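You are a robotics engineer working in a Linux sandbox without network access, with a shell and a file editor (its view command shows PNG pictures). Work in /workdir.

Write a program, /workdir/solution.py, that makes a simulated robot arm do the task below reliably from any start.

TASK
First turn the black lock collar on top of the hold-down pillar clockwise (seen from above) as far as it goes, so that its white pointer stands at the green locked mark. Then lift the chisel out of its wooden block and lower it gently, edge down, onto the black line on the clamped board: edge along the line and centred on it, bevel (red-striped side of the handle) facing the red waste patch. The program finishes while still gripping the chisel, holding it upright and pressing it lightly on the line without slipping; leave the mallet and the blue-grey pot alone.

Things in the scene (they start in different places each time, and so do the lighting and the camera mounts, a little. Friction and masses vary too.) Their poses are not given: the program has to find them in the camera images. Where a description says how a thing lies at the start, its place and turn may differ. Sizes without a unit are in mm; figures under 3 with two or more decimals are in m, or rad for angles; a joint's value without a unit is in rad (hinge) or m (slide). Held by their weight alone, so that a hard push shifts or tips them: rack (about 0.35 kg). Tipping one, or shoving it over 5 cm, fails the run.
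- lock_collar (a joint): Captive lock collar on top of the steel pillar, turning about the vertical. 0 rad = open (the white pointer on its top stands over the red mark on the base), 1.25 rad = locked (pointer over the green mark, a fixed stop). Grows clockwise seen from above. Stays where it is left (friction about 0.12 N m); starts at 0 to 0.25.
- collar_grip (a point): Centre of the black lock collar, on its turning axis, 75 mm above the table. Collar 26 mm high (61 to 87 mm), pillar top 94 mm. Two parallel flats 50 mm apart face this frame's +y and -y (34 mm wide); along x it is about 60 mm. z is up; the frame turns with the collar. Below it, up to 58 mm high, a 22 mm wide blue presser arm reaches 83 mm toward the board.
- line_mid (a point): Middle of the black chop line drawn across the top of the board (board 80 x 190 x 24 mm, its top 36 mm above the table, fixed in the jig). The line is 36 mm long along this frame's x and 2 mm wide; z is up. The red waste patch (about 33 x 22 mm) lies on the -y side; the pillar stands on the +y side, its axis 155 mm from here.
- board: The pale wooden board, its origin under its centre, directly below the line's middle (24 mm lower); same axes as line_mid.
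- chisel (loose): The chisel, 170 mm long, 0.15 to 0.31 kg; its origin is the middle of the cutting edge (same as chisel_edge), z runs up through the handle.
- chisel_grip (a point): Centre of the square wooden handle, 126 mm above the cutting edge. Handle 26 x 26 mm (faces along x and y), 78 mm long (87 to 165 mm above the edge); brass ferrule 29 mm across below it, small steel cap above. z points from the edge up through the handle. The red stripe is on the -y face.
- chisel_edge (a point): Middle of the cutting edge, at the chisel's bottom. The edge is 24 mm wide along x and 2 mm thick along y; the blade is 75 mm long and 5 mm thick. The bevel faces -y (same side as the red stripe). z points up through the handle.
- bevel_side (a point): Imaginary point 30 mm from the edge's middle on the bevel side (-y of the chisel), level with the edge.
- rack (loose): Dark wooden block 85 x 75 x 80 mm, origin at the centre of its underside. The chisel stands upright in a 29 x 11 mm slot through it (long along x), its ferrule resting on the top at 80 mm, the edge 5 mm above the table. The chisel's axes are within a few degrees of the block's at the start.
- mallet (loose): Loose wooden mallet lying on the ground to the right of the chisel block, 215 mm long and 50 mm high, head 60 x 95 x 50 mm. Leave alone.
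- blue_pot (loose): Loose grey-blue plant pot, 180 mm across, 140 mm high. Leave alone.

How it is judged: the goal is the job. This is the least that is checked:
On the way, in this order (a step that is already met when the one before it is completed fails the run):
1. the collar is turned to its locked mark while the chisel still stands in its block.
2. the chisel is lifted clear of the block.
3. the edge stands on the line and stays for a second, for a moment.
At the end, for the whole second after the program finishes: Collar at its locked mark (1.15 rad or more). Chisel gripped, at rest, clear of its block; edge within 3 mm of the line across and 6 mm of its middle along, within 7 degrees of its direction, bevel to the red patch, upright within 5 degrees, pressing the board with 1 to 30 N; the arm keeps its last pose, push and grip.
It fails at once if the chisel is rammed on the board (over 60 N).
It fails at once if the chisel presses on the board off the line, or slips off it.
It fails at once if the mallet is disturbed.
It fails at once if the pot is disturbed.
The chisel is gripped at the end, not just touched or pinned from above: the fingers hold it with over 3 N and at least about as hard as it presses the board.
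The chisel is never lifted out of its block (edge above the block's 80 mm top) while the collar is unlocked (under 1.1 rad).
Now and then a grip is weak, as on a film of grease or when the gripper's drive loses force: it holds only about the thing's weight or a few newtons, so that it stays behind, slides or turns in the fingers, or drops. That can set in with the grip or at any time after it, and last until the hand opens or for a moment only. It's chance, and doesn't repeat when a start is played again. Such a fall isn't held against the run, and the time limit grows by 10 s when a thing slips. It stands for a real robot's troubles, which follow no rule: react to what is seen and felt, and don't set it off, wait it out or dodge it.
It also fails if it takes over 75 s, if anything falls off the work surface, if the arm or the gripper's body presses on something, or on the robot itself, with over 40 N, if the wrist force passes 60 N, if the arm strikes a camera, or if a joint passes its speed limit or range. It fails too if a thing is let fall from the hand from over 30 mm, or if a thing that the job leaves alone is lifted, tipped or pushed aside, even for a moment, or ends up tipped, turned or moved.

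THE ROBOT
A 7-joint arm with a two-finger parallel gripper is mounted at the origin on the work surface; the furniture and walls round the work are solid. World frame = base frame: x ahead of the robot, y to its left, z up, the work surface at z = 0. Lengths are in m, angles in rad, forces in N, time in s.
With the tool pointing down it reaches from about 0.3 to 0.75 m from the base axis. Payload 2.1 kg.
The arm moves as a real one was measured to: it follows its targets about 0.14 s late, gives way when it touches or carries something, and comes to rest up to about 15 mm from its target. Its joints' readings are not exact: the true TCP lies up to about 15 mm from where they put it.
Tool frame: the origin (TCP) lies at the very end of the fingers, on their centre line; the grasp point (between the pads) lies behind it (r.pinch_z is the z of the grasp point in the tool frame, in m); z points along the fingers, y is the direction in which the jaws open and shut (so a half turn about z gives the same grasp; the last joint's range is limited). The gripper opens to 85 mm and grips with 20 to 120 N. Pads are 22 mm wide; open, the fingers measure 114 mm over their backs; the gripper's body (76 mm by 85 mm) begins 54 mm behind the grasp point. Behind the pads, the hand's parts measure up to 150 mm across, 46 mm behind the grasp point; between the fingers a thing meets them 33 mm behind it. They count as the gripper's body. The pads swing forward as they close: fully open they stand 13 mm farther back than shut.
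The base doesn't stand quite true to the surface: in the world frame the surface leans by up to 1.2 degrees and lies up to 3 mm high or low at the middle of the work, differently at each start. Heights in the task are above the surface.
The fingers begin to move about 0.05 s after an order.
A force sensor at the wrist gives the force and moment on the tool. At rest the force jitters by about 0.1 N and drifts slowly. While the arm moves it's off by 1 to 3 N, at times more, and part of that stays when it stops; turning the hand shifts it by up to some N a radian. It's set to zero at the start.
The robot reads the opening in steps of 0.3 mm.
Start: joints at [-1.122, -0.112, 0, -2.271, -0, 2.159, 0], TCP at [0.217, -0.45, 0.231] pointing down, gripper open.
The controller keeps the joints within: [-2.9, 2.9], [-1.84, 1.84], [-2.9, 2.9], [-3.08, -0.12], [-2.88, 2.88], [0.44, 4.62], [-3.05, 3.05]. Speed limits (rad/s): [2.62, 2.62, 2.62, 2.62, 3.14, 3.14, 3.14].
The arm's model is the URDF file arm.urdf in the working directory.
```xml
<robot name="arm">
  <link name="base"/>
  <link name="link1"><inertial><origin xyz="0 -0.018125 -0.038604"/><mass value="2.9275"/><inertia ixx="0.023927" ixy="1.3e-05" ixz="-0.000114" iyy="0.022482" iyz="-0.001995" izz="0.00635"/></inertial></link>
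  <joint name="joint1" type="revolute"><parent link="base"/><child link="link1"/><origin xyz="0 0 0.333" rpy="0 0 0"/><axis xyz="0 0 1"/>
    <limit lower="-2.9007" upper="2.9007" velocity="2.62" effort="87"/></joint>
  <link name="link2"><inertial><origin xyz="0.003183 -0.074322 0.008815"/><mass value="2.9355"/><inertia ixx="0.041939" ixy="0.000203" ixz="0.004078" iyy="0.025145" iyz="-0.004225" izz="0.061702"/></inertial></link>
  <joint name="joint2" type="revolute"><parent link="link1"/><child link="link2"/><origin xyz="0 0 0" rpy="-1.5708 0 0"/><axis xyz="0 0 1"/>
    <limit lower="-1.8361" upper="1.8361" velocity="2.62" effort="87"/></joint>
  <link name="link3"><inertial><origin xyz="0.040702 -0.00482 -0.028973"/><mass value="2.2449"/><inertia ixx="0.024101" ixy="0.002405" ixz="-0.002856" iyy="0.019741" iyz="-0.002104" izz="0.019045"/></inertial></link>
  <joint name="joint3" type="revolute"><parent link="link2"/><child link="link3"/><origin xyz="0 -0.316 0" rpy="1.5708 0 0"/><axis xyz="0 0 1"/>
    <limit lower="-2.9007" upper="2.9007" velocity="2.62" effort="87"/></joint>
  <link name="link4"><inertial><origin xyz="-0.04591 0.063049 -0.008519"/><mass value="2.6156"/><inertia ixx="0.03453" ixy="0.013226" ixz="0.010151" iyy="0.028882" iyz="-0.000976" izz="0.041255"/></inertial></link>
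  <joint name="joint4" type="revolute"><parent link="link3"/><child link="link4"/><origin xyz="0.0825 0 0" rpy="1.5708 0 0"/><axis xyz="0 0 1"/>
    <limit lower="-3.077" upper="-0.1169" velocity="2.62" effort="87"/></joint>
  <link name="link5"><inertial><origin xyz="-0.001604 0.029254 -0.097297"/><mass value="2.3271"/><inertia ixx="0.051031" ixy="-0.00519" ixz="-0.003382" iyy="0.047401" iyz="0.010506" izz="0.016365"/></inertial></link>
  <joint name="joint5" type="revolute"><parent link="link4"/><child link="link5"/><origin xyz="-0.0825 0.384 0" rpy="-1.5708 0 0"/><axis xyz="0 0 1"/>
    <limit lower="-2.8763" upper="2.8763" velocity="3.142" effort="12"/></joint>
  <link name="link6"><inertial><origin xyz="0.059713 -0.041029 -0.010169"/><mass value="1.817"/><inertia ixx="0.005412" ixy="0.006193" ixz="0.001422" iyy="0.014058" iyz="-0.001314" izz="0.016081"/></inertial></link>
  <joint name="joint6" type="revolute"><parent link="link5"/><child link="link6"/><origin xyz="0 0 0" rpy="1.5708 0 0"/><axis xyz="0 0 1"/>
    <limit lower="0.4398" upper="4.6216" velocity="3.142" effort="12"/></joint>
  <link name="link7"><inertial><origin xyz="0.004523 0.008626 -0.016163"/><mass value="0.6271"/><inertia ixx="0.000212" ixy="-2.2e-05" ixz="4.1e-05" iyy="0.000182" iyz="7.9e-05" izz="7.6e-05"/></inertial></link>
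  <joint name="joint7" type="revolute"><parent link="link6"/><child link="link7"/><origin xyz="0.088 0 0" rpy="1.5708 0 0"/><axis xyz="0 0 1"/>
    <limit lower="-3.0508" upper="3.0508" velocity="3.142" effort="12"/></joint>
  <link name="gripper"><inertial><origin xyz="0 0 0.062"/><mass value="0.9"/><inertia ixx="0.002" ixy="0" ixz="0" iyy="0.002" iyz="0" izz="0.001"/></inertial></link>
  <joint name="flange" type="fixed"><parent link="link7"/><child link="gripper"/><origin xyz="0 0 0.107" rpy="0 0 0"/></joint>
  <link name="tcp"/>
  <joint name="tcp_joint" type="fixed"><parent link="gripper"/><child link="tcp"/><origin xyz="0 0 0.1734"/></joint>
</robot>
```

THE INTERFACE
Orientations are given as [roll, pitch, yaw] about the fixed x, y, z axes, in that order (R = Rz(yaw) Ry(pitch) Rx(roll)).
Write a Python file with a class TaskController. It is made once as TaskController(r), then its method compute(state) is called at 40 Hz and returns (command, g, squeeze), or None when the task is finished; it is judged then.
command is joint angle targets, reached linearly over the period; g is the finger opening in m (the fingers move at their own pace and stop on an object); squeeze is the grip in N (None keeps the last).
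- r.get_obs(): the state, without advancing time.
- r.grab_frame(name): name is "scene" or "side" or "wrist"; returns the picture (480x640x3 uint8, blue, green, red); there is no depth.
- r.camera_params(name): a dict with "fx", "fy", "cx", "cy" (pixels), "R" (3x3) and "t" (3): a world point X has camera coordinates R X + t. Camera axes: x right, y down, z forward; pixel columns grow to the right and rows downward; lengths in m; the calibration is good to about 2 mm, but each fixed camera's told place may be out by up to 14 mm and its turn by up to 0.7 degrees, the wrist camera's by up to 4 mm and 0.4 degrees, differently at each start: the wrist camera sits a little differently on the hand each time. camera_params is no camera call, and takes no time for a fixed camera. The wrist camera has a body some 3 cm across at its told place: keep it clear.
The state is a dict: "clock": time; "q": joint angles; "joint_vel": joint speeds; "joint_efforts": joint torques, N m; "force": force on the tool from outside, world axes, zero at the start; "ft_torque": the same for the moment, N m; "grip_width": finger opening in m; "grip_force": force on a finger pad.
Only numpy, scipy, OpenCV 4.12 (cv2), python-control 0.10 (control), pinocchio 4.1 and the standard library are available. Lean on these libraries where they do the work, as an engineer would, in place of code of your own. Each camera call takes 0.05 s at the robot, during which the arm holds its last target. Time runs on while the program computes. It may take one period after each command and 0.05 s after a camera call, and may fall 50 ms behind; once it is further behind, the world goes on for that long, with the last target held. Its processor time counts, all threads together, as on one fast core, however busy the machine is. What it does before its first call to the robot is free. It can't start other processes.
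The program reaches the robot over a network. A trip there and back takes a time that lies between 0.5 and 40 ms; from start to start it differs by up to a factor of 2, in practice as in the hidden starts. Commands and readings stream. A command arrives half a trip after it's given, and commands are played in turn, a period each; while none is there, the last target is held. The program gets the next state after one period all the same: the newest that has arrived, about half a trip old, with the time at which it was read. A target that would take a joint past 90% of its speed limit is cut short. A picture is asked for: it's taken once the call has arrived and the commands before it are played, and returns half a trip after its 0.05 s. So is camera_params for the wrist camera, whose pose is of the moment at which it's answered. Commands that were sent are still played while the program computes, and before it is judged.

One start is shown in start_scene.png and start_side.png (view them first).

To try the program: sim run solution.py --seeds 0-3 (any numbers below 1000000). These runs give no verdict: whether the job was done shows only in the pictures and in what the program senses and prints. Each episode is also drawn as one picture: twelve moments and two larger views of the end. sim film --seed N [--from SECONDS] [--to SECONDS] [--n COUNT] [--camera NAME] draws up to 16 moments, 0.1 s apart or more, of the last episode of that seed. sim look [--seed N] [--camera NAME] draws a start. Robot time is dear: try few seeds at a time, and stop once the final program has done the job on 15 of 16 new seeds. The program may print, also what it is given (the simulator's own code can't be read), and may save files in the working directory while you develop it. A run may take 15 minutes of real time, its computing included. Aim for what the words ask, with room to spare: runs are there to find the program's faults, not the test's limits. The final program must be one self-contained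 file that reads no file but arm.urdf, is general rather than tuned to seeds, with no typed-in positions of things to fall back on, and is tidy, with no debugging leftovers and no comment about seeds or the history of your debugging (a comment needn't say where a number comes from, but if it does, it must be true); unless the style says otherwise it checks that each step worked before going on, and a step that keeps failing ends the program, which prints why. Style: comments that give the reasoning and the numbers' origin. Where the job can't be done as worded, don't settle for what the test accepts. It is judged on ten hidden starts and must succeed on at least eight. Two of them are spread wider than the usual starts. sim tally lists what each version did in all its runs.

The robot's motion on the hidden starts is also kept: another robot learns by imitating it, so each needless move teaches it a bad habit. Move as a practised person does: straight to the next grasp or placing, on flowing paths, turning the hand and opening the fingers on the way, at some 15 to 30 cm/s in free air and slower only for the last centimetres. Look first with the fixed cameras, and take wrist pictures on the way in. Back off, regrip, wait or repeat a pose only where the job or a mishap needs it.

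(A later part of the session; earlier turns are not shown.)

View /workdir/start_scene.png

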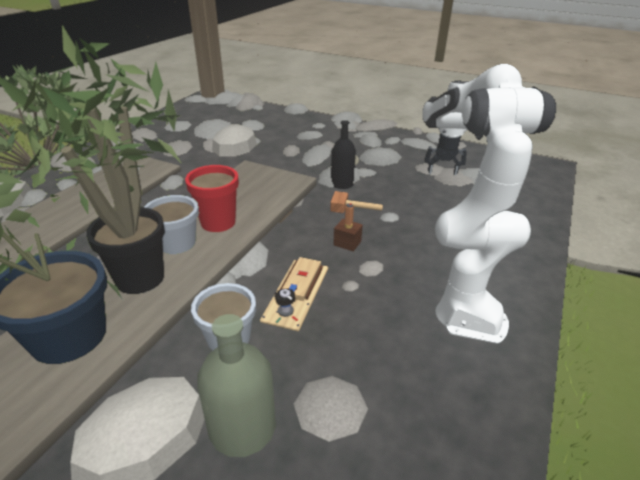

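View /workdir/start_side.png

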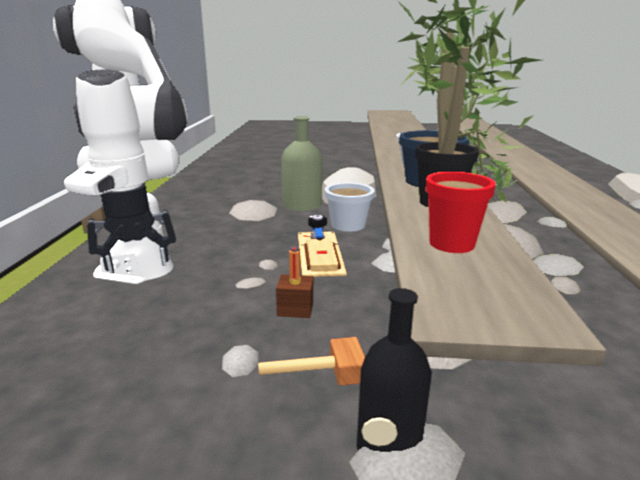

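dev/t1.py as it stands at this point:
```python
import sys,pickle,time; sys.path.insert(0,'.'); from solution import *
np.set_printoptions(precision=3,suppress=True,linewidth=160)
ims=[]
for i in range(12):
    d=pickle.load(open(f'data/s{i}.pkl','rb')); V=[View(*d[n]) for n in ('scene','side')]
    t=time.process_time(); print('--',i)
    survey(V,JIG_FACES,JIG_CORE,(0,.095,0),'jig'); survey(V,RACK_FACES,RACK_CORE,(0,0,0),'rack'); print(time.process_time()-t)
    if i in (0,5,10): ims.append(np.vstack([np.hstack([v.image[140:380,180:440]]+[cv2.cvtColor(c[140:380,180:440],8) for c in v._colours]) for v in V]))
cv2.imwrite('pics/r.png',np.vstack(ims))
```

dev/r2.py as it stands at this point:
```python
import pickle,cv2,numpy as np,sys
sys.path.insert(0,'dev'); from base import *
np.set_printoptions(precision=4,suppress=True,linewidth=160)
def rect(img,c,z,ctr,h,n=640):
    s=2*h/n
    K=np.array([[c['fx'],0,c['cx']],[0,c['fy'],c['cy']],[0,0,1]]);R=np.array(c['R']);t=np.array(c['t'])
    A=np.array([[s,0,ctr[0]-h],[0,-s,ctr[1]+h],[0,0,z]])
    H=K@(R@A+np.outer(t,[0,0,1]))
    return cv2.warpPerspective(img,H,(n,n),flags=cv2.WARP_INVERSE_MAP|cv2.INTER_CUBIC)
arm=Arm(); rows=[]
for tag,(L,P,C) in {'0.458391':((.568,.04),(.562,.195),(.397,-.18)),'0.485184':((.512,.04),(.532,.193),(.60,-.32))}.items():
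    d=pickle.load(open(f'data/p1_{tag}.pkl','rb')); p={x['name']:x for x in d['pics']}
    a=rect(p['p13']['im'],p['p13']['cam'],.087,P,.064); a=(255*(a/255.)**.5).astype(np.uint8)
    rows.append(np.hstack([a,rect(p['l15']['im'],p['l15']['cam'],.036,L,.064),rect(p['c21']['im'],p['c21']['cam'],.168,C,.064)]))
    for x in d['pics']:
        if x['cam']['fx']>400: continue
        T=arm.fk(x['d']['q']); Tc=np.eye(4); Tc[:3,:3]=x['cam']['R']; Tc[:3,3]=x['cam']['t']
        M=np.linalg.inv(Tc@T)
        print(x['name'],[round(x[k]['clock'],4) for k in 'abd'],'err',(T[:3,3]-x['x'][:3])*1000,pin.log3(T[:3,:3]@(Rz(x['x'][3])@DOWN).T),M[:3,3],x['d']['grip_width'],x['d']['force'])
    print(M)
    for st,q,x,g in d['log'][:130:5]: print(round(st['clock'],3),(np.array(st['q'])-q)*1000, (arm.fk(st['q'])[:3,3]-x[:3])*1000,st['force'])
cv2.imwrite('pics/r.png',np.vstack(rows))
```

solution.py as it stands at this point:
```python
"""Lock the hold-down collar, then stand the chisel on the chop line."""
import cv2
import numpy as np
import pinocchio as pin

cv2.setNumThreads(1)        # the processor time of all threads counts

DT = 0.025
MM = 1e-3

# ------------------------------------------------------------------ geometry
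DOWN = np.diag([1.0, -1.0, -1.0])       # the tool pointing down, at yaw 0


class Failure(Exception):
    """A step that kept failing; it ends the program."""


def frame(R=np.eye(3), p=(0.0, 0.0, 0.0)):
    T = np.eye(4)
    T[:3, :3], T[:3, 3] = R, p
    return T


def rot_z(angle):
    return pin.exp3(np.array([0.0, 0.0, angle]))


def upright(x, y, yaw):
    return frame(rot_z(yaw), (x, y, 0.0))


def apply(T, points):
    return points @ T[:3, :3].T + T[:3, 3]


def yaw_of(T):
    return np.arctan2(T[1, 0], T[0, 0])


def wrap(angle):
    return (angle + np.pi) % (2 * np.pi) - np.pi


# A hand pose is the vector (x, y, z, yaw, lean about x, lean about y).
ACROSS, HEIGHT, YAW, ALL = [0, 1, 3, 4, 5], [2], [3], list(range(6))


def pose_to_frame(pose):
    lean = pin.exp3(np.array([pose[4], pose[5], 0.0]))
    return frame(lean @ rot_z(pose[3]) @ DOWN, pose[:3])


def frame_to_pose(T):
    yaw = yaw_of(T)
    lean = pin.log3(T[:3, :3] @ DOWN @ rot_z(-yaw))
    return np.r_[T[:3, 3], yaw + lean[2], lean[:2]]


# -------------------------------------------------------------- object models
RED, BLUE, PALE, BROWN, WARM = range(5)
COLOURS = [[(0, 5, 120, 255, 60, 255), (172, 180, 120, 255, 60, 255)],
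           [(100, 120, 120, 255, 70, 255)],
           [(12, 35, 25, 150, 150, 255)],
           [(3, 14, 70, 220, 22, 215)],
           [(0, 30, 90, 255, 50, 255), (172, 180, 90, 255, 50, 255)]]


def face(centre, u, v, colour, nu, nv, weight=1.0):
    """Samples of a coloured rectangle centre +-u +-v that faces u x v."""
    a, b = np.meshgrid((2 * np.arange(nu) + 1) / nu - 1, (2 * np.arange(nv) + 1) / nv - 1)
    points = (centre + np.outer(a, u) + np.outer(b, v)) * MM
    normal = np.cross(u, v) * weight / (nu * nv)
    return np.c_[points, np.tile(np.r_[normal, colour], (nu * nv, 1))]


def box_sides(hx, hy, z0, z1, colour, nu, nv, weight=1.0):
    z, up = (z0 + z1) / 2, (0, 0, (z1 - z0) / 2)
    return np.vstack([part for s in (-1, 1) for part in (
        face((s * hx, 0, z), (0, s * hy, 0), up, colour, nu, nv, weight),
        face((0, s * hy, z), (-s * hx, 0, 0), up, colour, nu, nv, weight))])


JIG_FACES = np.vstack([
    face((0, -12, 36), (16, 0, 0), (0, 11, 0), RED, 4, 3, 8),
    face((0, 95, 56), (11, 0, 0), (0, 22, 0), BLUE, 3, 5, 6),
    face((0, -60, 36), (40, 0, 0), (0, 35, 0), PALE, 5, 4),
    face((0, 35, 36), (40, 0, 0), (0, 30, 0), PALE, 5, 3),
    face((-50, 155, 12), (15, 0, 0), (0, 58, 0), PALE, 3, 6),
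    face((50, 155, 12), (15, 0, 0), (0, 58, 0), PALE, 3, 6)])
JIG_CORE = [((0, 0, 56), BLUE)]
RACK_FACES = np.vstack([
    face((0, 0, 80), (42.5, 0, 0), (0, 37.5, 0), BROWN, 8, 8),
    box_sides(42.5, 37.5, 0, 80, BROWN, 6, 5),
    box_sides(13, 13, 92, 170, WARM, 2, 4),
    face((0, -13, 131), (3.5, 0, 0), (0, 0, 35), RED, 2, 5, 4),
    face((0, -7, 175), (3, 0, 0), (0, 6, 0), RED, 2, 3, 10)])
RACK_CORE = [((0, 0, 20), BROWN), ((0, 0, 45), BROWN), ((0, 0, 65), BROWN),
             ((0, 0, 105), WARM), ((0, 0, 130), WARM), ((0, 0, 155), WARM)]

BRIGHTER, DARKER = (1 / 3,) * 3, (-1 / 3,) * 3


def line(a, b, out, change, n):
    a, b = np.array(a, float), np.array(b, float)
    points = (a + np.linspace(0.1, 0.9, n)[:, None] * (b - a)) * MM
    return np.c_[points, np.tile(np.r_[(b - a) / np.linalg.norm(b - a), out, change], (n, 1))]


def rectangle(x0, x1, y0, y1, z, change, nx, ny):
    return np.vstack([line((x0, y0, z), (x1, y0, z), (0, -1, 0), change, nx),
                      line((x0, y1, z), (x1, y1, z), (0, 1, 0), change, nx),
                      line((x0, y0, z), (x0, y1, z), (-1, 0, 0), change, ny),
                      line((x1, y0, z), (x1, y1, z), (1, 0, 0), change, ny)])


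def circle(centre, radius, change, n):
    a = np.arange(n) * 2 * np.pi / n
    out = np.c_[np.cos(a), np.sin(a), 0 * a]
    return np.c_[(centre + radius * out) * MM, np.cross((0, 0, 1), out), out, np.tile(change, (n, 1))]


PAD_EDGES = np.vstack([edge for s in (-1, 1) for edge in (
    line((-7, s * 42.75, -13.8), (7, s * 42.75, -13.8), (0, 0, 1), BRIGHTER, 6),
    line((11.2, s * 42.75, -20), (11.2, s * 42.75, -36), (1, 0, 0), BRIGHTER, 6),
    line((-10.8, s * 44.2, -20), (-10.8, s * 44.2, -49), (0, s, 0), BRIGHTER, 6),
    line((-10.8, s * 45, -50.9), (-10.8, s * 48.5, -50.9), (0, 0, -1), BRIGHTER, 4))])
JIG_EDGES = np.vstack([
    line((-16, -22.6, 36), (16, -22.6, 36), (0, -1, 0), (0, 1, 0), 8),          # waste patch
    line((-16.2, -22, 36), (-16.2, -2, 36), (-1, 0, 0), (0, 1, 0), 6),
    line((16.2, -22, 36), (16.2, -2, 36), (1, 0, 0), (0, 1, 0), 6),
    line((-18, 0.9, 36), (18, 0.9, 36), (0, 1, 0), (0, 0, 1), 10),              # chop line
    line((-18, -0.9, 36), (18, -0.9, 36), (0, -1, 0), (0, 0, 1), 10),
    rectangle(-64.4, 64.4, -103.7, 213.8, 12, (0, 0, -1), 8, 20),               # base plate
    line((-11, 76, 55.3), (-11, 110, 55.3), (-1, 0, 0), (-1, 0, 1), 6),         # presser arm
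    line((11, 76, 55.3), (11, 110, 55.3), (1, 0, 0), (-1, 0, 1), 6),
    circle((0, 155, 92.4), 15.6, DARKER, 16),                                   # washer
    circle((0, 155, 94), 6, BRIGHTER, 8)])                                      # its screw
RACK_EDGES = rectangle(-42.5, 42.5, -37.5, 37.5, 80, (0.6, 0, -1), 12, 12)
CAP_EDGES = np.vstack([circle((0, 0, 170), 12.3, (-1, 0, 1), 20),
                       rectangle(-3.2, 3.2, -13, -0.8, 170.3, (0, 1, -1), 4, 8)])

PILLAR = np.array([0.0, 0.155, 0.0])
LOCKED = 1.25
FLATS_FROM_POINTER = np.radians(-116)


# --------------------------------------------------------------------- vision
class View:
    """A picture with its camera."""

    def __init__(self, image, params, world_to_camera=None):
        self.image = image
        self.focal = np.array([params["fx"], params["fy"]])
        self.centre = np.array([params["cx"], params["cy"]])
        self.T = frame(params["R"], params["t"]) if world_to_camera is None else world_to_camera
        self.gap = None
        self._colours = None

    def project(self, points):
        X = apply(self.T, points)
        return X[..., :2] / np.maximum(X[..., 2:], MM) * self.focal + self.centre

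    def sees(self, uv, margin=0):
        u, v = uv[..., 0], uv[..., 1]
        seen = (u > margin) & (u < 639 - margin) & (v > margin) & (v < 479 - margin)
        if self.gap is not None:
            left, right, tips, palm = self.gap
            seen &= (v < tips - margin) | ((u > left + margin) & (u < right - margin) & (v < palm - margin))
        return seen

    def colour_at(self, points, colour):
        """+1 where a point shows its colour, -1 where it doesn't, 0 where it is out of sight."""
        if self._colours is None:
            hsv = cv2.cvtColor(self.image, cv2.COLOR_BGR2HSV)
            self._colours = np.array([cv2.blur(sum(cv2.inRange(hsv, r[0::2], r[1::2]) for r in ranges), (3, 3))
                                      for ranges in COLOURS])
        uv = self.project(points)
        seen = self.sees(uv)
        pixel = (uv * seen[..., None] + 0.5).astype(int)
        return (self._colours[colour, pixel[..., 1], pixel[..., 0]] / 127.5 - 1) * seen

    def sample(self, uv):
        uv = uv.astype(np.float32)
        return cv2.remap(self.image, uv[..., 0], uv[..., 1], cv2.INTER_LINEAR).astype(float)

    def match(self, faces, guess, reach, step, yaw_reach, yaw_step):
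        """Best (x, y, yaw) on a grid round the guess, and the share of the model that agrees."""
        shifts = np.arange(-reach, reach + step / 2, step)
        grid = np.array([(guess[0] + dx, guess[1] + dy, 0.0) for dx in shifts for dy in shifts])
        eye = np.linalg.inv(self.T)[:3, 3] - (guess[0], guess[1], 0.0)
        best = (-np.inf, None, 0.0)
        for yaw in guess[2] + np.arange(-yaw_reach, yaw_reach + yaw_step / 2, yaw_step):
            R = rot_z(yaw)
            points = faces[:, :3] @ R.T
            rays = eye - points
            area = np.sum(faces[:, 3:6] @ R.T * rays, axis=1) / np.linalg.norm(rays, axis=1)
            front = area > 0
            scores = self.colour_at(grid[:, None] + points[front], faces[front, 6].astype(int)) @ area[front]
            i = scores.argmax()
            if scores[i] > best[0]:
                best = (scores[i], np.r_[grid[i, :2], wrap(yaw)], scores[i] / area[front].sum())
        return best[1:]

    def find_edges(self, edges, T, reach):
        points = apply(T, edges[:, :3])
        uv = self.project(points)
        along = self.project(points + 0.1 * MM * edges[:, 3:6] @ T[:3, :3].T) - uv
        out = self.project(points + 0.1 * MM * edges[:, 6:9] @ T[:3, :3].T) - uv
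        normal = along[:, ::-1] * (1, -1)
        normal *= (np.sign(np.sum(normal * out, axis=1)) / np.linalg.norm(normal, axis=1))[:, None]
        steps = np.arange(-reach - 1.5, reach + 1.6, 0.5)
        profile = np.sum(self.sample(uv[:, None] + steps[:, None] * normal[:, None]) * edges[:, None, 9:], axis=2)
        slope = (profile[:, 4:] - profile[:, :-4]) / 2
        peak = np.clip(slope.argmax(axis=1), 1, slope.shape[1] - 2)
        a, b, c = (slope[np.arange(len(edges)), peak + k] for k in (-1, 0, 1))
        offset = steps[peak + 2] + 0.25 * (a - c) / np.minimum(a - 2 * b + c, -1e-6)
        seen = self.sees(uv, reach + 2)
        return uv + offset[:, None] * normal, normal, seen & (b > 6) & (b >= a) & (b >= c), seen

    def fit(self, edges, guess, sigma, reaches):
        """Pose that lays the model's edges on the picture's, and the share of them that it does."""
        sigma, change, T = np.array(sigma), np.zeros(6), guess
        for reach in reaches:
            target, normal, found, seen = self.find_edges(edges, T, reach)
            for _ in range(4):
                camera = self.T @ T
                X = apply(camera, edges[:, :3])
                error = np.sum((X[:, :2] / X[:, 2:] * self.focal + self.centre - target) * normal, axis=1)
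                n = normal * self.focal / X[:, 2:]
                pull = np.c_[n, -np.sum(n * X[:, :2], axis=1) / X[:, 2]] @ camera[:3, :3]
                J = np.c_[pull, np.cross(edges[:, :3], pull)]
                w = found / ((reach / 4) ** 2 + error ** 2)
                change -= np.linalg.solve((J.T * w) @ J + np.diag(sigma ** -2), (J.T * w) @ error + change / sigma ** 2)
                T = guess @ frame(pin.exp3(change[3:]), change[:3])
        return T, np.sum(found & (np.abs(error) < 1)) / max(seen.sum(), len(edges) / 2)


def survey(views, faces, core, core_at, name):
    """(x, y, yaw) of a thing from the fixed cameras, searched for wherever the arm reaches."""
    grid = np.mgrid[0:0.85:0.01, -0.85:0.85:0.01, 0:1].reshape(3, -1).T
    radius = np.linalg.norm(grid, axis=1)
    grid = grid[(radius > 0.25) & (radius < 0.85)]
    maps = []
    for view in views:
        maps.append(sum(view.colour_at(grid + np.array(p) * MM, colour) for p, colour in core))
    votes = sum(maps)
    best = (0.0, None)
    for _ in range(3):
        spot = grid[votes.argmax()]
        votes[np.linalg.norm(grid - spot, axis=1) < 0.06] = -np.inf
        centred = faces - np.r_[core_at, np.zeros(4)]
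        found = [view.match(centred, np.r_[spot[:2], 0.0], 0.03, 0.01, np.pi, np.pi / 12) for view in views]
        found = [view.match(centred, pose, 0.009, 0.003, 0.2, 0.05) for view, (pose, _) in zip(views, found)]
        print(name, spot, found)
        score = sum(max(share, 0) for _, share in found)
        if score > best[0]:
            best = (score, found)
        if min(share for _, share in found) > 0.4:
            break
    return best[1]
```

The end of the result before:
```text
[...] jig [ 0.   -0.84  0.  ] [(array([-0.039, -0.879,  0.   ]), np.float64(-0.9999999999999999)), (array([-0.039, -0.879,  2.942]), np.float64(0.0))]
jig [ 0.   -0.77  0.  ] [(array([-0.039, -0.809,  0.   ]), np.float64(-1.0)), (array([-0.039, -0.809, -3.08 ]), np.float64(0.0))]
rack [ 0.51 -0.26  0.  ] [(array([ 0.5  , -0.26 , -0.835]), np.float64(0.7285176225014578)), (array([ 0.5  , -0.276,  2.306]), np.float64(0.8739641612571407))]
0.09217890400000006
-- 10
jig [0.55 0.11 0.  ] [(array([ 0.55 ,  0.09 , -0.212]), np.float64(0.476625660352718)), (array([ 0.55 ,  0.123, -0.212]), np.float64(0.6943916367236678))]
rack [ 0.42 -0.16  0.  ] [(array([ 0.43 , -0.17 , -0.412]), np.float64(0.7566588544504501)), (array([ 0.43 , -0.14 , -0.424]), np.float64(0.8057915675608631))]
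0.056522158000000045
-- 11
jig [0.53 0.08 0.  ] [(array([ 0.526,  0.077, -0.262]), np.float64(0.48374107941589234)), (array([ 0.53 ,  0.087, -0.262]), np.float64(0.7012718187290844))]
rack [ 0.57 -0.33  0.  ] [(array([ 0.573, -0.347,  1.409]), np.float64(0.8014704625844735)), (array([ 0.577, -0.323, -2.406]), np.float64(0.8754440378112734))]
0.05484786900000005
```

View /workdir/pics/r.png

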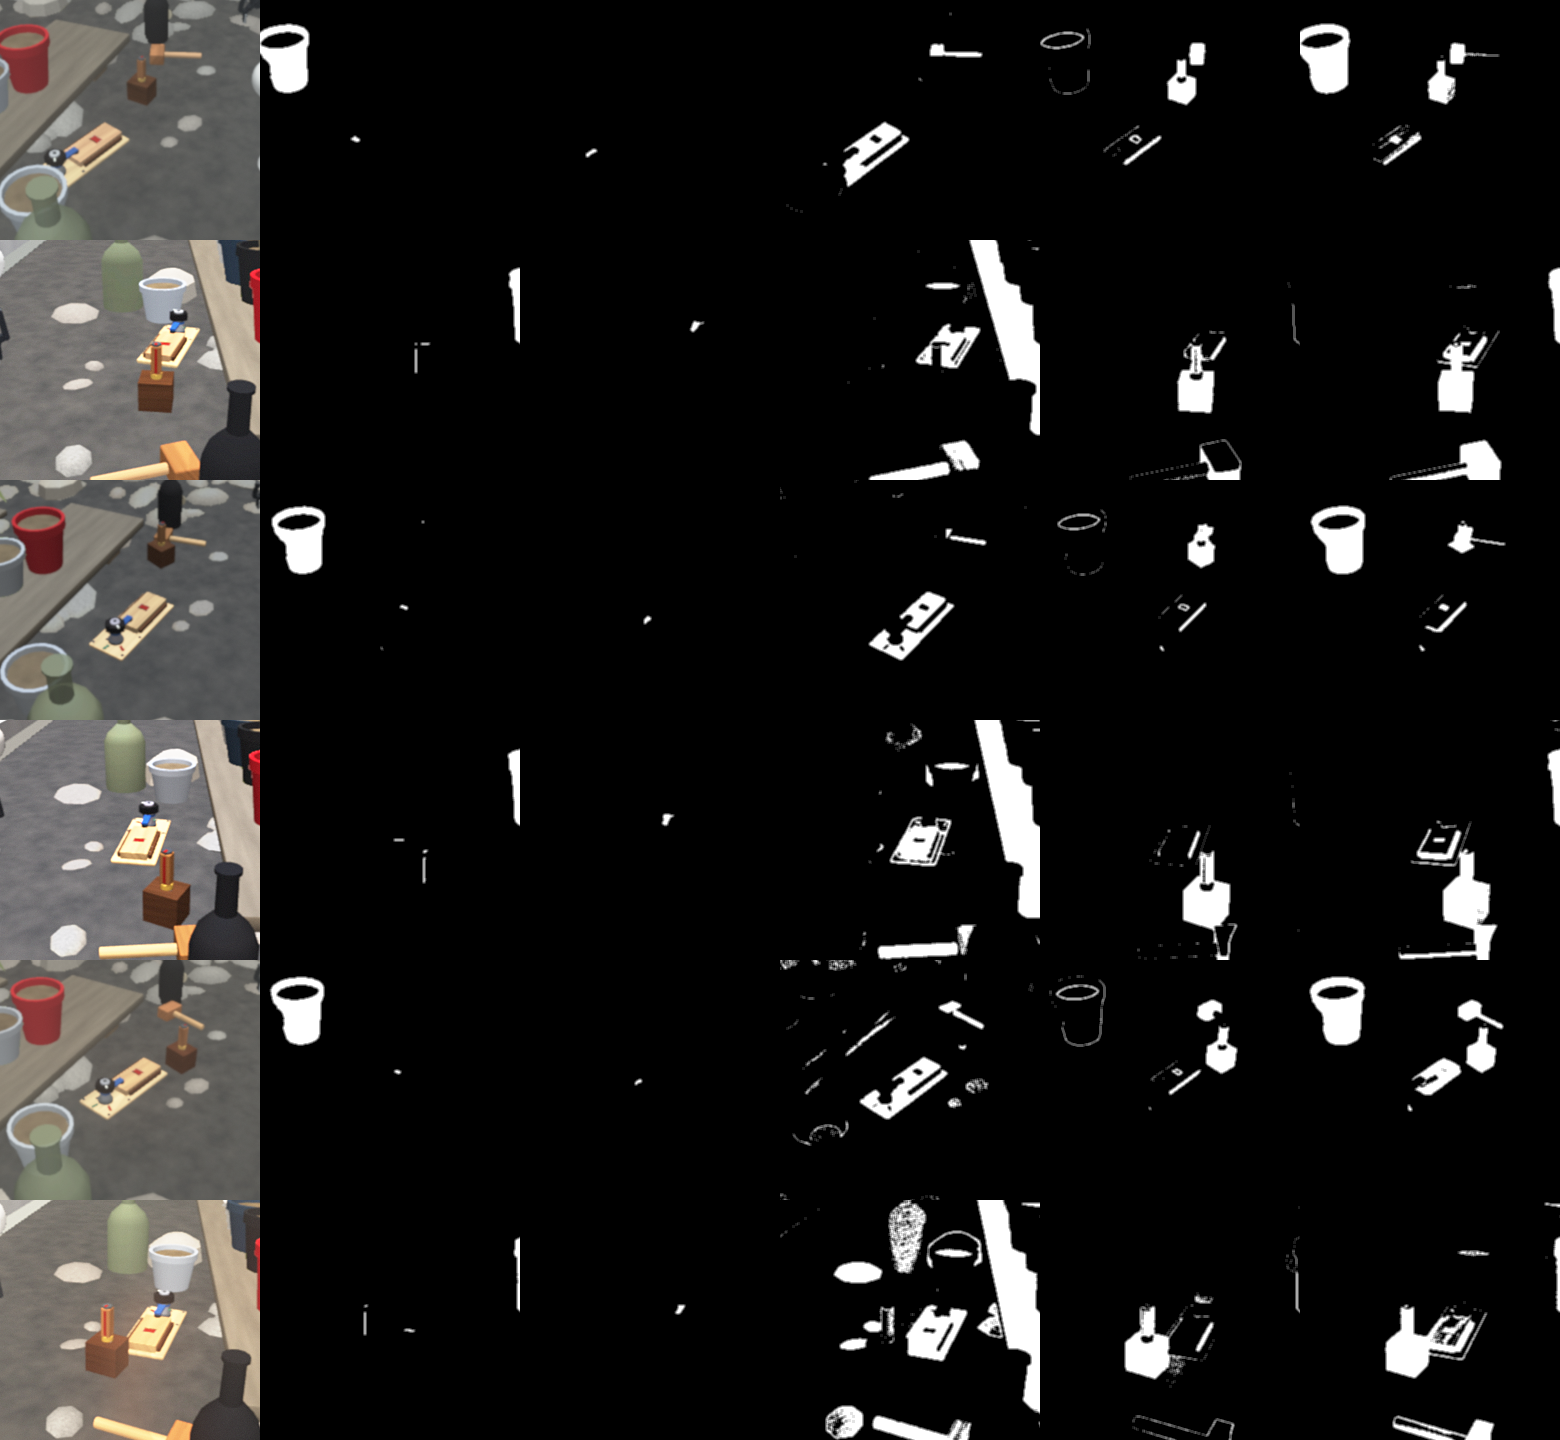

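```bash
cd /workdir; python3 - <<'E'
s=open('solution.py').read()
a=s.index('    def match(self'); b=s.index('    def find_edges')
s=s[:a]+'''    def match(self, faces, centre, reach, step, yaws):
        """For each yaw, the best (x, y) on a grid round the centre and how well the model agrees there."""
        shifts = np.arange(-reach, reach + step / 2, step)
        grid = np.array([(centre[0] + dx, centre[1] + dy, 0.0) for dx in shifts for dy in shifts])
        eye = np.linalg.inv(self.T)[:3, 3] - (centre[0], centre[1], 0.0)
        places, scores = [], []
        for yaw in yaws:
            R = rot_z(yaw)
            points = faces[:, :3] @ R.T
            rays = eye - points
            area = np.sum(faces[:, 3:6] @ R.T * rays, axis=1) / np.linalg.norm(rays, axis=1)
            front = area > 0
            colour, area = faces[front, 6].astype(int), area[front]
            # Red marks are small and easily missed: they only ever count in favour.
            agree = (self.colour_at(grid[:, None] + points[front], colour) - 0.5 * (colour != RED)) @ area
            places.append(grid[agree.argmax(), :2])
            scores.append(agree.max())
        return np.array(places), np.array(scores)

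    def search(self, faces, guess, wide):
        """Upright pose near the guess at which the model's colours agree best with the picture."""
        place, yaw = guess[:2, 3], yaw_of(guess)
        first = (0.06, 0.01, np.pi, 31) if wide else (0.036, 0.009, 0.2, 3)
        for reach, step, turn, n in (first, (0.006, 0.003, 0.12, 7)):
            yaws = yaw + np.linspace(-turn, turn, n)
            places, scores = self.match(faces, place, reach, step, yaws)
            place, yaw = places[scores.argmax()], yaws[scores.argmax()]
        return upright(*place, yaw)

'''+s[b:]
s=s.replace('''"""+1 where a point shows its colour, -1 where it doesn't, 0 where it is out of sight."""''','''"""1 where a point shows its colour, 0 where it doesn't or is out of sight."""''')
s=s.replace("return (self._colours[colour, pixel[..., 1], pixel[..., 0]] / 127.5 - 1) * seen","return self._colours[colour, pixel[..., 1], pixel[..., 0]] * seen / 255")
s=s[:s.index('def survey')]+'''def survey(views, faces, core):
    """Rough pose of a thing from the fixed cameras, looked for wherever the arm reaches."""
    grid = np.mgrid[0:0.85:0.01, -0.85:0.85:0.01, 0:1].reshape(3, -1).T
    radius = np.linalg.norm(grid, axis=1)
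    grid = grid[(radius > 0.25) & (radius < 0.85)]
    axis = np.r_[core[0][0][:2], 0.0] * MM
    votes = sum(view.colour_at(grid + (0, 0, p[2] * MM), colour) for view in views for p, colour in core)
    faces = faces - np.r_[axis, np.zeros(4)]
    yaws = np.arange(-np.pi, np.pi, np.pi / 30)
    best, pose = 0.0, None
    for _ in range(2):
        spot = grid[votes.argmax()]
        votes[np.linalg.norm(grid - spot, axis=1) < 0.08] = 0
        matches = []
        for view in views:
            places, scores = view.match(faces, spot, 0.03, 0.01, yaws[::3])
            matches.append(view.match(faces, places[scores.argmax()], 0.009, 0.003, yaws))
        places, scores = (np.array(m) for m in zip(*matches))
        scores = np.maximum(scores, 0)
        i = scores.sum(axis=0).argmax()
        if scores[:, i].sum() > best:
            best = scores[:, i].sum()
            pose = upright(*np.average(places[:, i], axis=0, weights=scores[:, i]), yaws[i]) @ frame(p=-axis)
    return pose


def collar_angle(view, jig):
    """The collar's angle, read from its white pointer; None if the pointer can't be made out."""
    angles = np.arange(-0.3, 1.6, 0.01)
    heading = np.pi / 2 + LOCKED - angles
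    radial = np.c_[np.cos(heading), np.sin(heading), 0 * heading]
    uv = view.project(apply(jig, PILLAR + (0, 0, 0.089) + radial[:, None] * np.array([[19], [21], [23]]) * MM))
    white = view.sample(uv)[..., 0].min(axis=1) * view.sees(uv).all(axis=1)
    floor = np.median(white)
    if white.max() < floor + 80:
        return None
    return angles[white > (white.max() + floor) / 2].mean()


# --------------------------------------------------------------------- motion
class Path:
    """The hand's pose in time, as a sum of smooth strokes that may overlap."""

    def __init__(self, pose):
        self.rest_at(pose)

    def rest_at(self, pose):
        self.origin, self.goal = pose.copy(), pose.copy()
        self.strokes, self.end = [], 0.0

    def go(self, goal, axes, start, duration, ramp=0.5):
        delta = np.zeros(6)
        delta[axes] = (goal - self.goal)[axes]
        self.goal += delta
        self.strokes.append((delta, start, duration, min(ramp, duration / 2)))
        self.end = max(self.end, start + duration)

    def at(self, t):
        def run_up(s, ramp):
            u = min(max(s / ramp, 0.0), 1.0)
            return ramp * (u ** 3 - u ** 4 / 2) + max(s - ramp, 0.0)

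        pose = self.origin.copy()
        for delta, start, duration, ramp in self.strokes:
            span = duration - ramp
            pose += delta * (run_up(t - start, ramp) - run_up(t - start - span, ramp)) / span
        return pose


class Arm:
    JOINT_STIFFNESS = np.diag([40.0, 30, 50, 25, 35, 25, 10])
    JOINT_DAMPING = np.diag([4.0, 6, 5, 5, 3, 2, 1])
    HAND_STIFFNESS = np.diag([400.0] * 3 + [15.0] * 3)
    HAND_DAMPING = np.diag([37.0] * 3 + [2.0] * 3)
    FRICTION = np.array([0.65, 1.1, 0.65, 0.8, 0.28, 0.29, 0.3])
    DELAY = 0.05
    MOVING = [0, 1, 3, 4, 5, 6]

    def __init__(self):
        self.model = pin.buildModelFromUrdf("arm.urdf")
        self.data = self.model.createData()
        self.tcp, self.flange = self.model.getFrameId("tcp"), self.model.getFrameId("gripper")
        self.q = None
        self.bias = np.zeros(7)
        self.drag = np.zeros(7)

    def hand(self, q):
        pin.framesForwardKinematics(self.model, self.data, q)
        return self.data.oMf[self.tcp].homogeneous

    def jacobian(self, q, link):
        return pin.computeFrameJacobian(self.model, self.data, q, link, pin.LOCAL_WORLD_ALIGNED)

    def solve(self, pose, q):
        goal, q = pose_to_frame(pose), q.copy()
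        for _ in range(3):
            T = self.hand(q)
            error = np.r_[goal[:3, 3] - T[:3, 3], pin.log3(goal[:3, :3] @ T[:3, :3].T)]
            J = self.jacobian(q, self.tcp)[:, self.MOVING]
            q[self.MOVING] += np.linalg.solve(J.T @ J + 1e-5 * np.eye(6), J.T @ error)
        return np.clip(q, self.model.lowerPositionLimit + 0.05, self.model.upperPositionLimit - 0.05)

    def command(self, path, state, firm, push):
        t, q = state["clock"], state["q"]
        self.q = self.solve(path.at(t), q if self.q is None else self.q)
        soon = self.solve(path.at(t + self.DELAY), self.q)
        later = self.solve(path.at(t + 2 * self.DELAY), soon)
        speed = (later - self.q) / (2 * self.DELAY)
        acceleration = (later - 2 * soon + self.q) / self.DELAY ** 2
        error = (self.q - q) * firm
        speed_error = ((soon - self.q) / self.DELAY - self.DELAY / 2 * acceleration - state["joint_vel"]) * firm

        J = self.jacobian(q, self.flange)
        stiffness = self.JOINT_STIFFNESS + J.T @ self.HAND_STIFFNESS @ J
        damping = self.JOINT_DAMPING + J.T @ self.HAND_DAMPING @ J
        inertia = pin.crba(self.model, self.data, q) + 0.08 * np.eye(7)
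        self.bias = np.clip(self.bias + 4 * DT * stiffness @ error, -3 * self.FRICTION, 3 * self.FRICTION)
        if not push:
            self.drag = self.FRICTION * np.tanh((speed + 5 * error) / 0.015)
        torque = damping @ speed + inertia @ acceleration + self.drag + self.bias - push * J[2]
        return soon + np.linalg.solve(stiffness, torque) + error + 0.06 * speed_error


# ------------------------------------------------------------------- the task
SPEED = 0.28
CRUISE = 0.235
COLLAR_GRIP_Z = 0.064
CHISEL_GRIP_Z = 0.126
BOARD_TOP = 0.036
TRIES = 3


class TaskController:
    def __init__(self, r):
        self.r = r
        self.arm = Arm()
        self.state = r.get_obs()
        self.path = Path(frame_to_pose(self.arm.hand(self.state["q"])))
        self.opening, self.squeeze = 0.085, 60.0
        self.firm, self.push = True, 0.0
        self.script = self.job()

    def compute(self, state):
        self.state = state
        try:
            next(self.script)
        except StopIteration:
            return None
        except Failure as reason:
            print("Stopped:", reason)
            return None
        return self.arm.command(self.path, self.state, self.firm, self.push), self.opening, self.squeeze

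    def job(self):
        self.look_around()
        yield from self.lock_collar()
        yield from self.take_chisel()
        yield from self.set_on_line()

    # -- small helpers
    @property
    def now(self):
        return self.state["clock"]

    def hand(self):
        return self.arm.hand(self.state["q"])

    def until(self, t):
        while self.now < t:
            yield

    def pose_for(self, T):
        pose = frame_to_pose(T)
        pose[3] = self.path.goal[3] + wrap(pose[3] - self.path.goal[3])
        return pose

    def travel(self, goal, start):
        delta = goal - self.path.goal
        duration = 0.5 + max(np.linalg.norm(delta[:2]) / SPEED, abs(delta[3]) / 1.3, 0.2)
        self.path.go(goal, ACROSS, start, duration)
        return start + duration

    def change_height(self, z, start, speed, ramp=0.4):
        duration = ramp + max(abs(z - self.path.goal[2]) / speed, ramp / 2)
        self.path.go(np.full(6, z), HEIGHT, start, duration, ramp)
        return start + duration

    def correct(self, goal):
        delta = goal - self.path.goal
        miss = np.linalg.norm(delta[:2]) + 0.04 * abs(delta[3])
        self.path.go(goal, ACROSS, self.now + Arm.DELAY, 0.35 + 10 * miss)
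        return miss

    def work_fingers(self, opening):
        self.opening = opening
        yield from self.until(self.now + 0.15)
        widths, limit = [], self.now + 1.5
        while self.now < limit and (len(widths) < 4 or np.ptp(widths[-4:]) > 0.4 * MM):
            widths.append(self.state["grip_width"])
            yield

    # -- looking
    def look_around(self):
        views = [View(self.r.grab_frame(name), self.r.camera_params(name)) for name in ("scene", "side")]
        self.jig = survey(views, JIG_FACES, JIG_CORE)
        self.rack = survey(views, RACK_FACES, RACK_CORE)
        if self.jig is None or self.rack is None:
            raise Failure("the fixed cameras don't show both the jig and the chisel's block")
        self.lens = self.r.camera_params("wrist")
        told = frame(self.lens["R"], self.lens["t"]) @ self.hand()
        view = View(self.r.grab_frame("wrist"), self.lens, told)
        shift, quality = view.fit(PAD_EDGES, np.eye(4), [2 * MM] * 3 + [0.003] * 3, (18, 10, 6, 3, 2))
        self.mount = told @ shift if quality > 0.6 else told
        self.state = self.r.get_obs()

    def wrist_view(self):
        image = self.r.grab_frame("wrist")
        self.state = self.r.get_obs()
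        view = View(image, self.lens, self.mount @ np.linalg.inv(self.hand()))
        half = self.state["grip_width"] / 2
        left, right, palm = view.project(apply(self.hand(), np.array([[0, half, -0.01], [0, -half, -0.01], [0, 0, -0.05]])))
        tips = view.project(apply(self.hand(), np.array([-0.011, 0, 0])))
        view.gap = (left[0], right[0], tips[1], palm[1])
        return view

    def see_jig(self, view, search=False, wide=False):
        guess = self.jig
        if search:
            guess = view.search(JIG_FACES, guess, wide)
        jig, quality = view.fit(JIG_EDGES, guess, [0.01] * 3 + [0.015, 0.015, 0.05], (14, 8, 4, 2) if search else (8, 4, 2))
        if quality > 0.5:
            self.jig = jig
        return quality > 0.5

    def see_chisel(self, view, search=False, wide=False):
        guess = self.rack
        if search:
            guess = view.search(RACK_FACES, guess, wide)
        rack, quality = view.fit(RACK_EDGES, guess, [0.01] * 3 + [0.008, 0.008, 0.08], (14, 8, 4, 2))
        if quality < 0.5:
            return False
        self.rack = rack
        sigma = [3 * MM, 3 * MM, 0.5 * MM, 1e-4, 1e-4, 0.08]
        chisel, quality = view.fit(CAP_EDGES, rack @ frame(p=(0, 0, 0.005)), sigma, (8, 4, 2))
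        self.chisel = chisel if quality > 0.5 else rack @ frame(p=(0, 0, 0.005))
        return quality > 0.5

    # -- step 1: the collar
    def collar_grasp(self):
        flats = np.pi / 2 + LOCKED - self.angle + FLATS_FROM_POINTER
        return self.pose_for(self.jig @ frame(rot_z(flats) @ DOWN, PILLAR + (0, 0, COLLAR_GRIP_Z)))

    def see_collar(self, view, search=False, wide=False):
        angle = collar_angle(view, self.jig) if self.see_jig(view, search, wide) else None
        if angle is not None:
            self.angle = angle
        return angle is not None

    def come_in(self, see, grasp, arrival, hover, name):
        yield from self.until(arrival - 0.5)
        found = see(self.wrist_view(), search=True)
        self.correct(grasp())
        done = self.change_height(grasp()[2] + hover, self.now + Arm.DELAY, 0.18)
        yield from self.until(max(done - 0.3, arrival))
        for attempt in range(TRIES + 1):
            found = see(self.wrist_view(), search=not found, wide=attempt > 0)
            if found and self.correct(grasp()) < 0.007:
                yield from self.until(self.change_height(grasp()[2], self.now + Arm.DELAY, 0.12, 0.35))
                return
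            yield from self.until(max(self.path.end, self.now + 0.1))
        raise Failure(f"the wrist camera can't make out the {name}")

    def lock_collar(self):
        self.angle = 0.125
        self.opening = 0.072
        arrival = self.travel(self.collar_grasp(), self.now + Arm.DELAY)
        yield from self.come_in(self.see_collar, self.collar_grasp, arrival, 0.055, "collar")
        self.firm = False
        yield from self.work_fingers(0.0)
        self.wrist_view()
        goal = self.path.goal.copy()
        goal[3] -= LOCKED - self.angle - 0.05
        self.path.go(goal, YAW, self.now + Arm.DELAY, 1.3, 0.35)
        goal[3] -= 0.25
        self.path.go(goal, YAW, self.path.end - 0.35, 1.2, 0.35)
        zero = self.state["ft_torque"][2]
        while self.now < self.path.end and self.state["ft_torque"][2] - zero < 0.6:
            yield
        self.path.rest_at(self.pose_for(self.hand()))
        self.opening = 0.066
        yield from self.until(self.now + 0.25)
        self.firm = True
        self.change_height(CRUISE, self.now + Arm.DELAY, 0.25)
        yield from self.until(self.now + 0.35)
        self.see_collar(self.wrist_view())
        print("angle", self.angle)

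    # -- step 2: the chisel
    def chisel_grasp(self):
        return self.pose_for(self.chisel @ frame(DOWN, (0, 0, CHISEL_GRIP_Z)))

    def take_chisel(self):
        self.chisel = self.rack @ frame(p=(0, 0, 0.005))
        self.opening = 0.06
        arrival = self.travel(self.chisel_grasp(), self.now + Arm.DELAY)
        yield from self.come_in(self.see_chisel, self.chisel_grasp, arrival, 0.065, "chisel")
        yield from self.work_fingers(0.0)
        self.wrist_view()
        self.held = np.linalg.inv(frame(DOWN, (0, 0, CHISEL_GRIP_Z)))
        start = self.now
        self.change_height(self.path.goal[2] + 0.105, start + Arm.DELAY, 0.16)
        yield from self.until(start + 0.5)
        self.wrist_view()
        yield from self.until(start + 0.75)

    # -- step 3: the line
    def line_pose(self):
        return self.pose_for(self.jig @ frame(p=(0, 0, BOARD_TOP)) @ np.linalg.inv(self.held))

    def set_on_line(self):
        arrival = self.travel(self.line_pose(), self.now + Arm.DELAY)
        yield from self.until(self.now + 0.5)
        self.wrist_view()
        yield from self.until(arrival - 0.5)
        self.see_jig(self.wrist_view())
        self.correct(self.line_pose())
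        done = self.change_height(self.line_pose()[2] + 0.012, self.now + Arm.DELAY, 0.12)
        yield from self.until(done - 0.2)
        self.see_jig(self.wrist_view())
        self.correct(self.line_pose())
        done = self.change_height(self.line_pose()[2] - 0.008, self.now + Arm.DELAY, 0.015, 0.2)
        yield from self.until(self.now + 0.4)
        zero = self.state["force"][2]
        while self.now < done and self.state["force"][2] - zero < 2.5:
            yield
        self.path.rest_at(self.pose_for(self.hand()))
        self.firm = False
        for k in range(20):
            self.push = 5.0 * (k + 1) / 20
            yield
        yield from self.until(self.now + 1)
        self.see_jig(self.wrist_view())
'''
s=s.replace("JIG_CORE = [((0, 0, 56), BLUE)]","JIG_CORE = [((0, 95, 56), BLUE)]")
open('solution.py','w').write(s)
E
cat > dev/rec.py <<'E'

# ---- development recorder (appended to a copy of the solution)
import pickle as _pk, time as _tm
_Base = TaskController
_fit = View.fit
_REC = dict(log=[], pics=[], fits=[], fixed=[])
def _fit2(self, edges, guess, *a, **k):
    T, q = _fit(self, edges, guess, *a, **k)
    _REC['fits'].append(dict(pic=len(_REC['pics'])-1, edges=edges, guess=guess, T=T, q=q, VT=self.T))
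    return T, q
View.fit = _fit2
class _R:
    def __init__(s, r): s.r = r; s.pinch_z = r.pinch_z
    def get_obs(s): return s.r.get_obs()
    def camera_params(s, n): return s.r.camera_params(n)
    def grab_frame(s, n):
        a = s.r.get_obs(); im = s.r.grab_frame(n); b = s.r.get_obs()
        if n == 'wrist': _REC['pics'].append(dict(im=im, a=a, b=b))
        else: _REC['fixed'].append((im, s.r.camera_params(n)))
        return im
class TaskController(_Base):
    def __init__(s, r):
        super().__init__(_R(r)); s.tag = "%.6f" % abs(r.camera_params('scene')['t'][0])
    def dump(s):
        _REC.update({k: getattr(s, k, None) for k in ('lens', 'mount', 'jig', 'rack', 'chisel', 'held')})
        _pk.dump(_REC, open('/workdir/data/run_%s.pkl' % s.tag, 'wb')); print('TAG', s.tag)
    def compute(s, st):
        t0 = _tm.process_time()
        try: out = super().compute(st)
        except Exception: s.dump(); raise
        if out is None: s.dump(); return None
        g = s.script; names = []
        while g is not None and hasattr(g, 'gi_code'): names.append(g.gi_code.co_name); g = g.gi_yieldfrom
        _REC['log'].append(dict(st=s.state, qc=out[0], g=out[1], ref=s.path.at(s.now), firm=s.firm, push=s.push, cpu=_tm.process_time()-t0, ph='/'.join(names[1:])))
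        return out
E
cat > dev/go.sh <<'E'
#!/bin/bash
cd /workdir; cat solution.py $2 dev/rec.py > dev/recorded.py; sim run dev/recorded.py --seeds $1 | tee dev/last.txt
python3 - <<'P'
import re,os
t=open('/workdir/dev/last.txt').read()
for m in re.finditer(r'seed (\d+): .*?TAG (\S+)',t,re.S): os.replace(f'/workdir/data/run_{m[2]}.pkl',f'/workdir/data/r{m[1]}.pkl')
P
E
chmod +x dev/go.sh
cat > dev/t1.py <<'E'
import sys,pickle,time; sys.path.insert(0,'.'); from solution import *
np.set_printoptions(precision=3,suppress=True,linewidth=160)
for i in range(12):
    d=pickle.load(open(f'data/s{i}.pkl','rb')); V=[View(*d[n]) for n in ('scene','side')]
    t=time.process_time(); j=survey(V,JIG_FACES,JIG_CORE); r=survey(V,RACK_FACES,RACK_CORE); print(i,j[:2,3],round(yaw_of(j),2),r[:2,3],round(yaw_of(r),2),round(time.process_time()-t,3))
for tag,i in (('0.458391',3),('0.485184',5)):
    d=pickle.load(open(f'data/s{i}.pkl','rb')); V=[View(*d[n]) for n in ('scene','side')]; j=survey(V,JIG_FACES,JIG_CORE); r=survey(V,RACK_FACES,RACK_CORE)
    d=pickle.load(open(f'data/p1_{tag}.pkl','rb')); p={x['name']:x for x in d['pics']}
    for n in ('l26','l15','p24','p13'):
        v=View(p[n]['im'],p[n]['cam']); t=time.process_time(); g=v.search(JIG_FACES,j,False); T,q=v.fit(JIG_EDGES,g,[0.01] * 3 + [0.015, 0.015, 0.05],(14,8,4,2)); print(n,g[:2,3],T[:3,3],pin.log3(T[:3,:3]),q,collar_angle(v,T),time.process_time()-t)
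    for n in ('c30','c21'):
        v=View(p[n]['im'],p[n]['cam']); t=time.process_time(); g=v.search(RACK_FACES,r,False); T,q=v.fit(RACK_EDGES,g,[0.01] * 3 + [0.008, 0.008, 0.08],(14,8,4,2)); C,q2=v.fit(CAP_EDGES,T@frame(p=(0,0,.005)),[3 * MM, 3 * MM, 0.5 * MM, 1e-4, 1e-4, 0.08],(8,4,2)); print(n,g[:2,3],T[:3,3],pin.log3(T[:3,:3]),q,C[:3,3],yaw_of(C),q2,time.process_time()-t)
E
OMP_NUM_THREADS=1 python3 dev/t1.py
```

```text
0 [0.566 0.164] -0.31 [ 0.539 -0.167] 0.0 0.205
1 [0.502 0.213] 0.31 [ 0.419 -0.177] 0.31 0.208
2 [0.545 0.167] -0.31 [ 0.629 -0.248] -0.1 0.207
3 [0.568 0.025] 0.1 [ 0.4 -0.2] 0.21 0.208
4 [ 0.537 -0.005] -0.21 [ 0.496 -0.216] 0.84 0.21
5 [0.506 0.046] -0.1 [ 0.589 -0.316] -0.42 0.208
6 [ 0.582 -0.026] -0.1 [ 0.454 -0.224] 0.21 0.207
7 [0.533 0.207] -0.21 [ 0.536 -0.275] 0.31 0.212
8 [0.494 0.056] 0.21 [ 0.537 -0.274] -0.42 0.211
9 [ 0.51  -0.041] 0.21 [ 0.5   -0.269] -0.84 0.207
10 [0.53  0.016] -0.21 [ 0.43  -0.154] -0.42 0.214
11 [ 0.499 -0.008] -0.31 [ 0.575 -0.331] 0.73 0.207
l26 [0.559 0.046] [0.56  0.045 0.002] [-0.006 -0.02   0.08 ] 0.9696969696969697 0.18500000000000047 0.014592844999999688
l15 [0.556 0.049] [0.559 0.047 0.002] [-0.009 -0.017  0.08 ] 0.9230769230769231 0.16500000000000045 0.008963325999999938
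p24 [0.565 0.049] [0.563 0.047 0.002] [ 0.003 -0.023  0.08 ] 0.9914529914529915 0.19500000000000048 0.008386836999999758
p13 [0.562 0.049] [0.562 0.048 0.002] [-0.001 -0.021  0.08 ] 0.946236559139785 0.18000000000000044 0.00901162599999994
c30 [ 0.391 -0.188] [ 0.393 -0.186 -0.001] [ 0.001 -0.003  0.297] 1.0 [ 0.391 -0.185  0.004] 0.34081927453840677 0.9772727272727273 0.010530126000000362
c21 [ 0.391 -0.182] [ 0.393 -0.185 -0.002] [ 0.001 -0.004  0.296] 0.8125 [ 0.391 -0.184  0.003] 0.3418767957981951 0.7272727272727273 0.010066625999999967
l26 [0.5   0.052] [ 0.499  0.051 -0.   ] [ 0.01   0.002 -0.101] 0.9772727272727273 0.16000000000000042 0.008525177000000106
l15 [0.497 0.052] [ 0.499  0.053 -0.001] [ 0.013  0.005 -0.099] 0.9545454545454546 0.14500000000000043 0.008357997000000061
p24 [0.503 0.052] [ 0.502  0.05  -0.   ] [ 0.017  0.001 -0.1  ] 0.9907407407407407 0.18000000000000047 0.00805620600000001
p13 [0.506 0.058] [ 0.501  0.051 -0.001] [ 0.014  0.003 -0.101] 0.9473684210526315 0.17000000000000046 0.008082546999999884
c30 [ 0.589 -0.304] [ 0.59  -0.303 -0.007] [-0.    -0.001 -0.413] 0.9791666666666666 [ 0.59  -0.304 -0.002] -0.3581104341443517 0.9545454545454546 0.008873077000000062
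c21 [ 0.589 -0.301] [ 0.59  -0.302 -0.007] [ 0.002 -0.    -0.411] 0.875 [ 0.59  -0.303 -0.002] -0.3748442496341333 0.7045454545454546 0.008585896000000037
```

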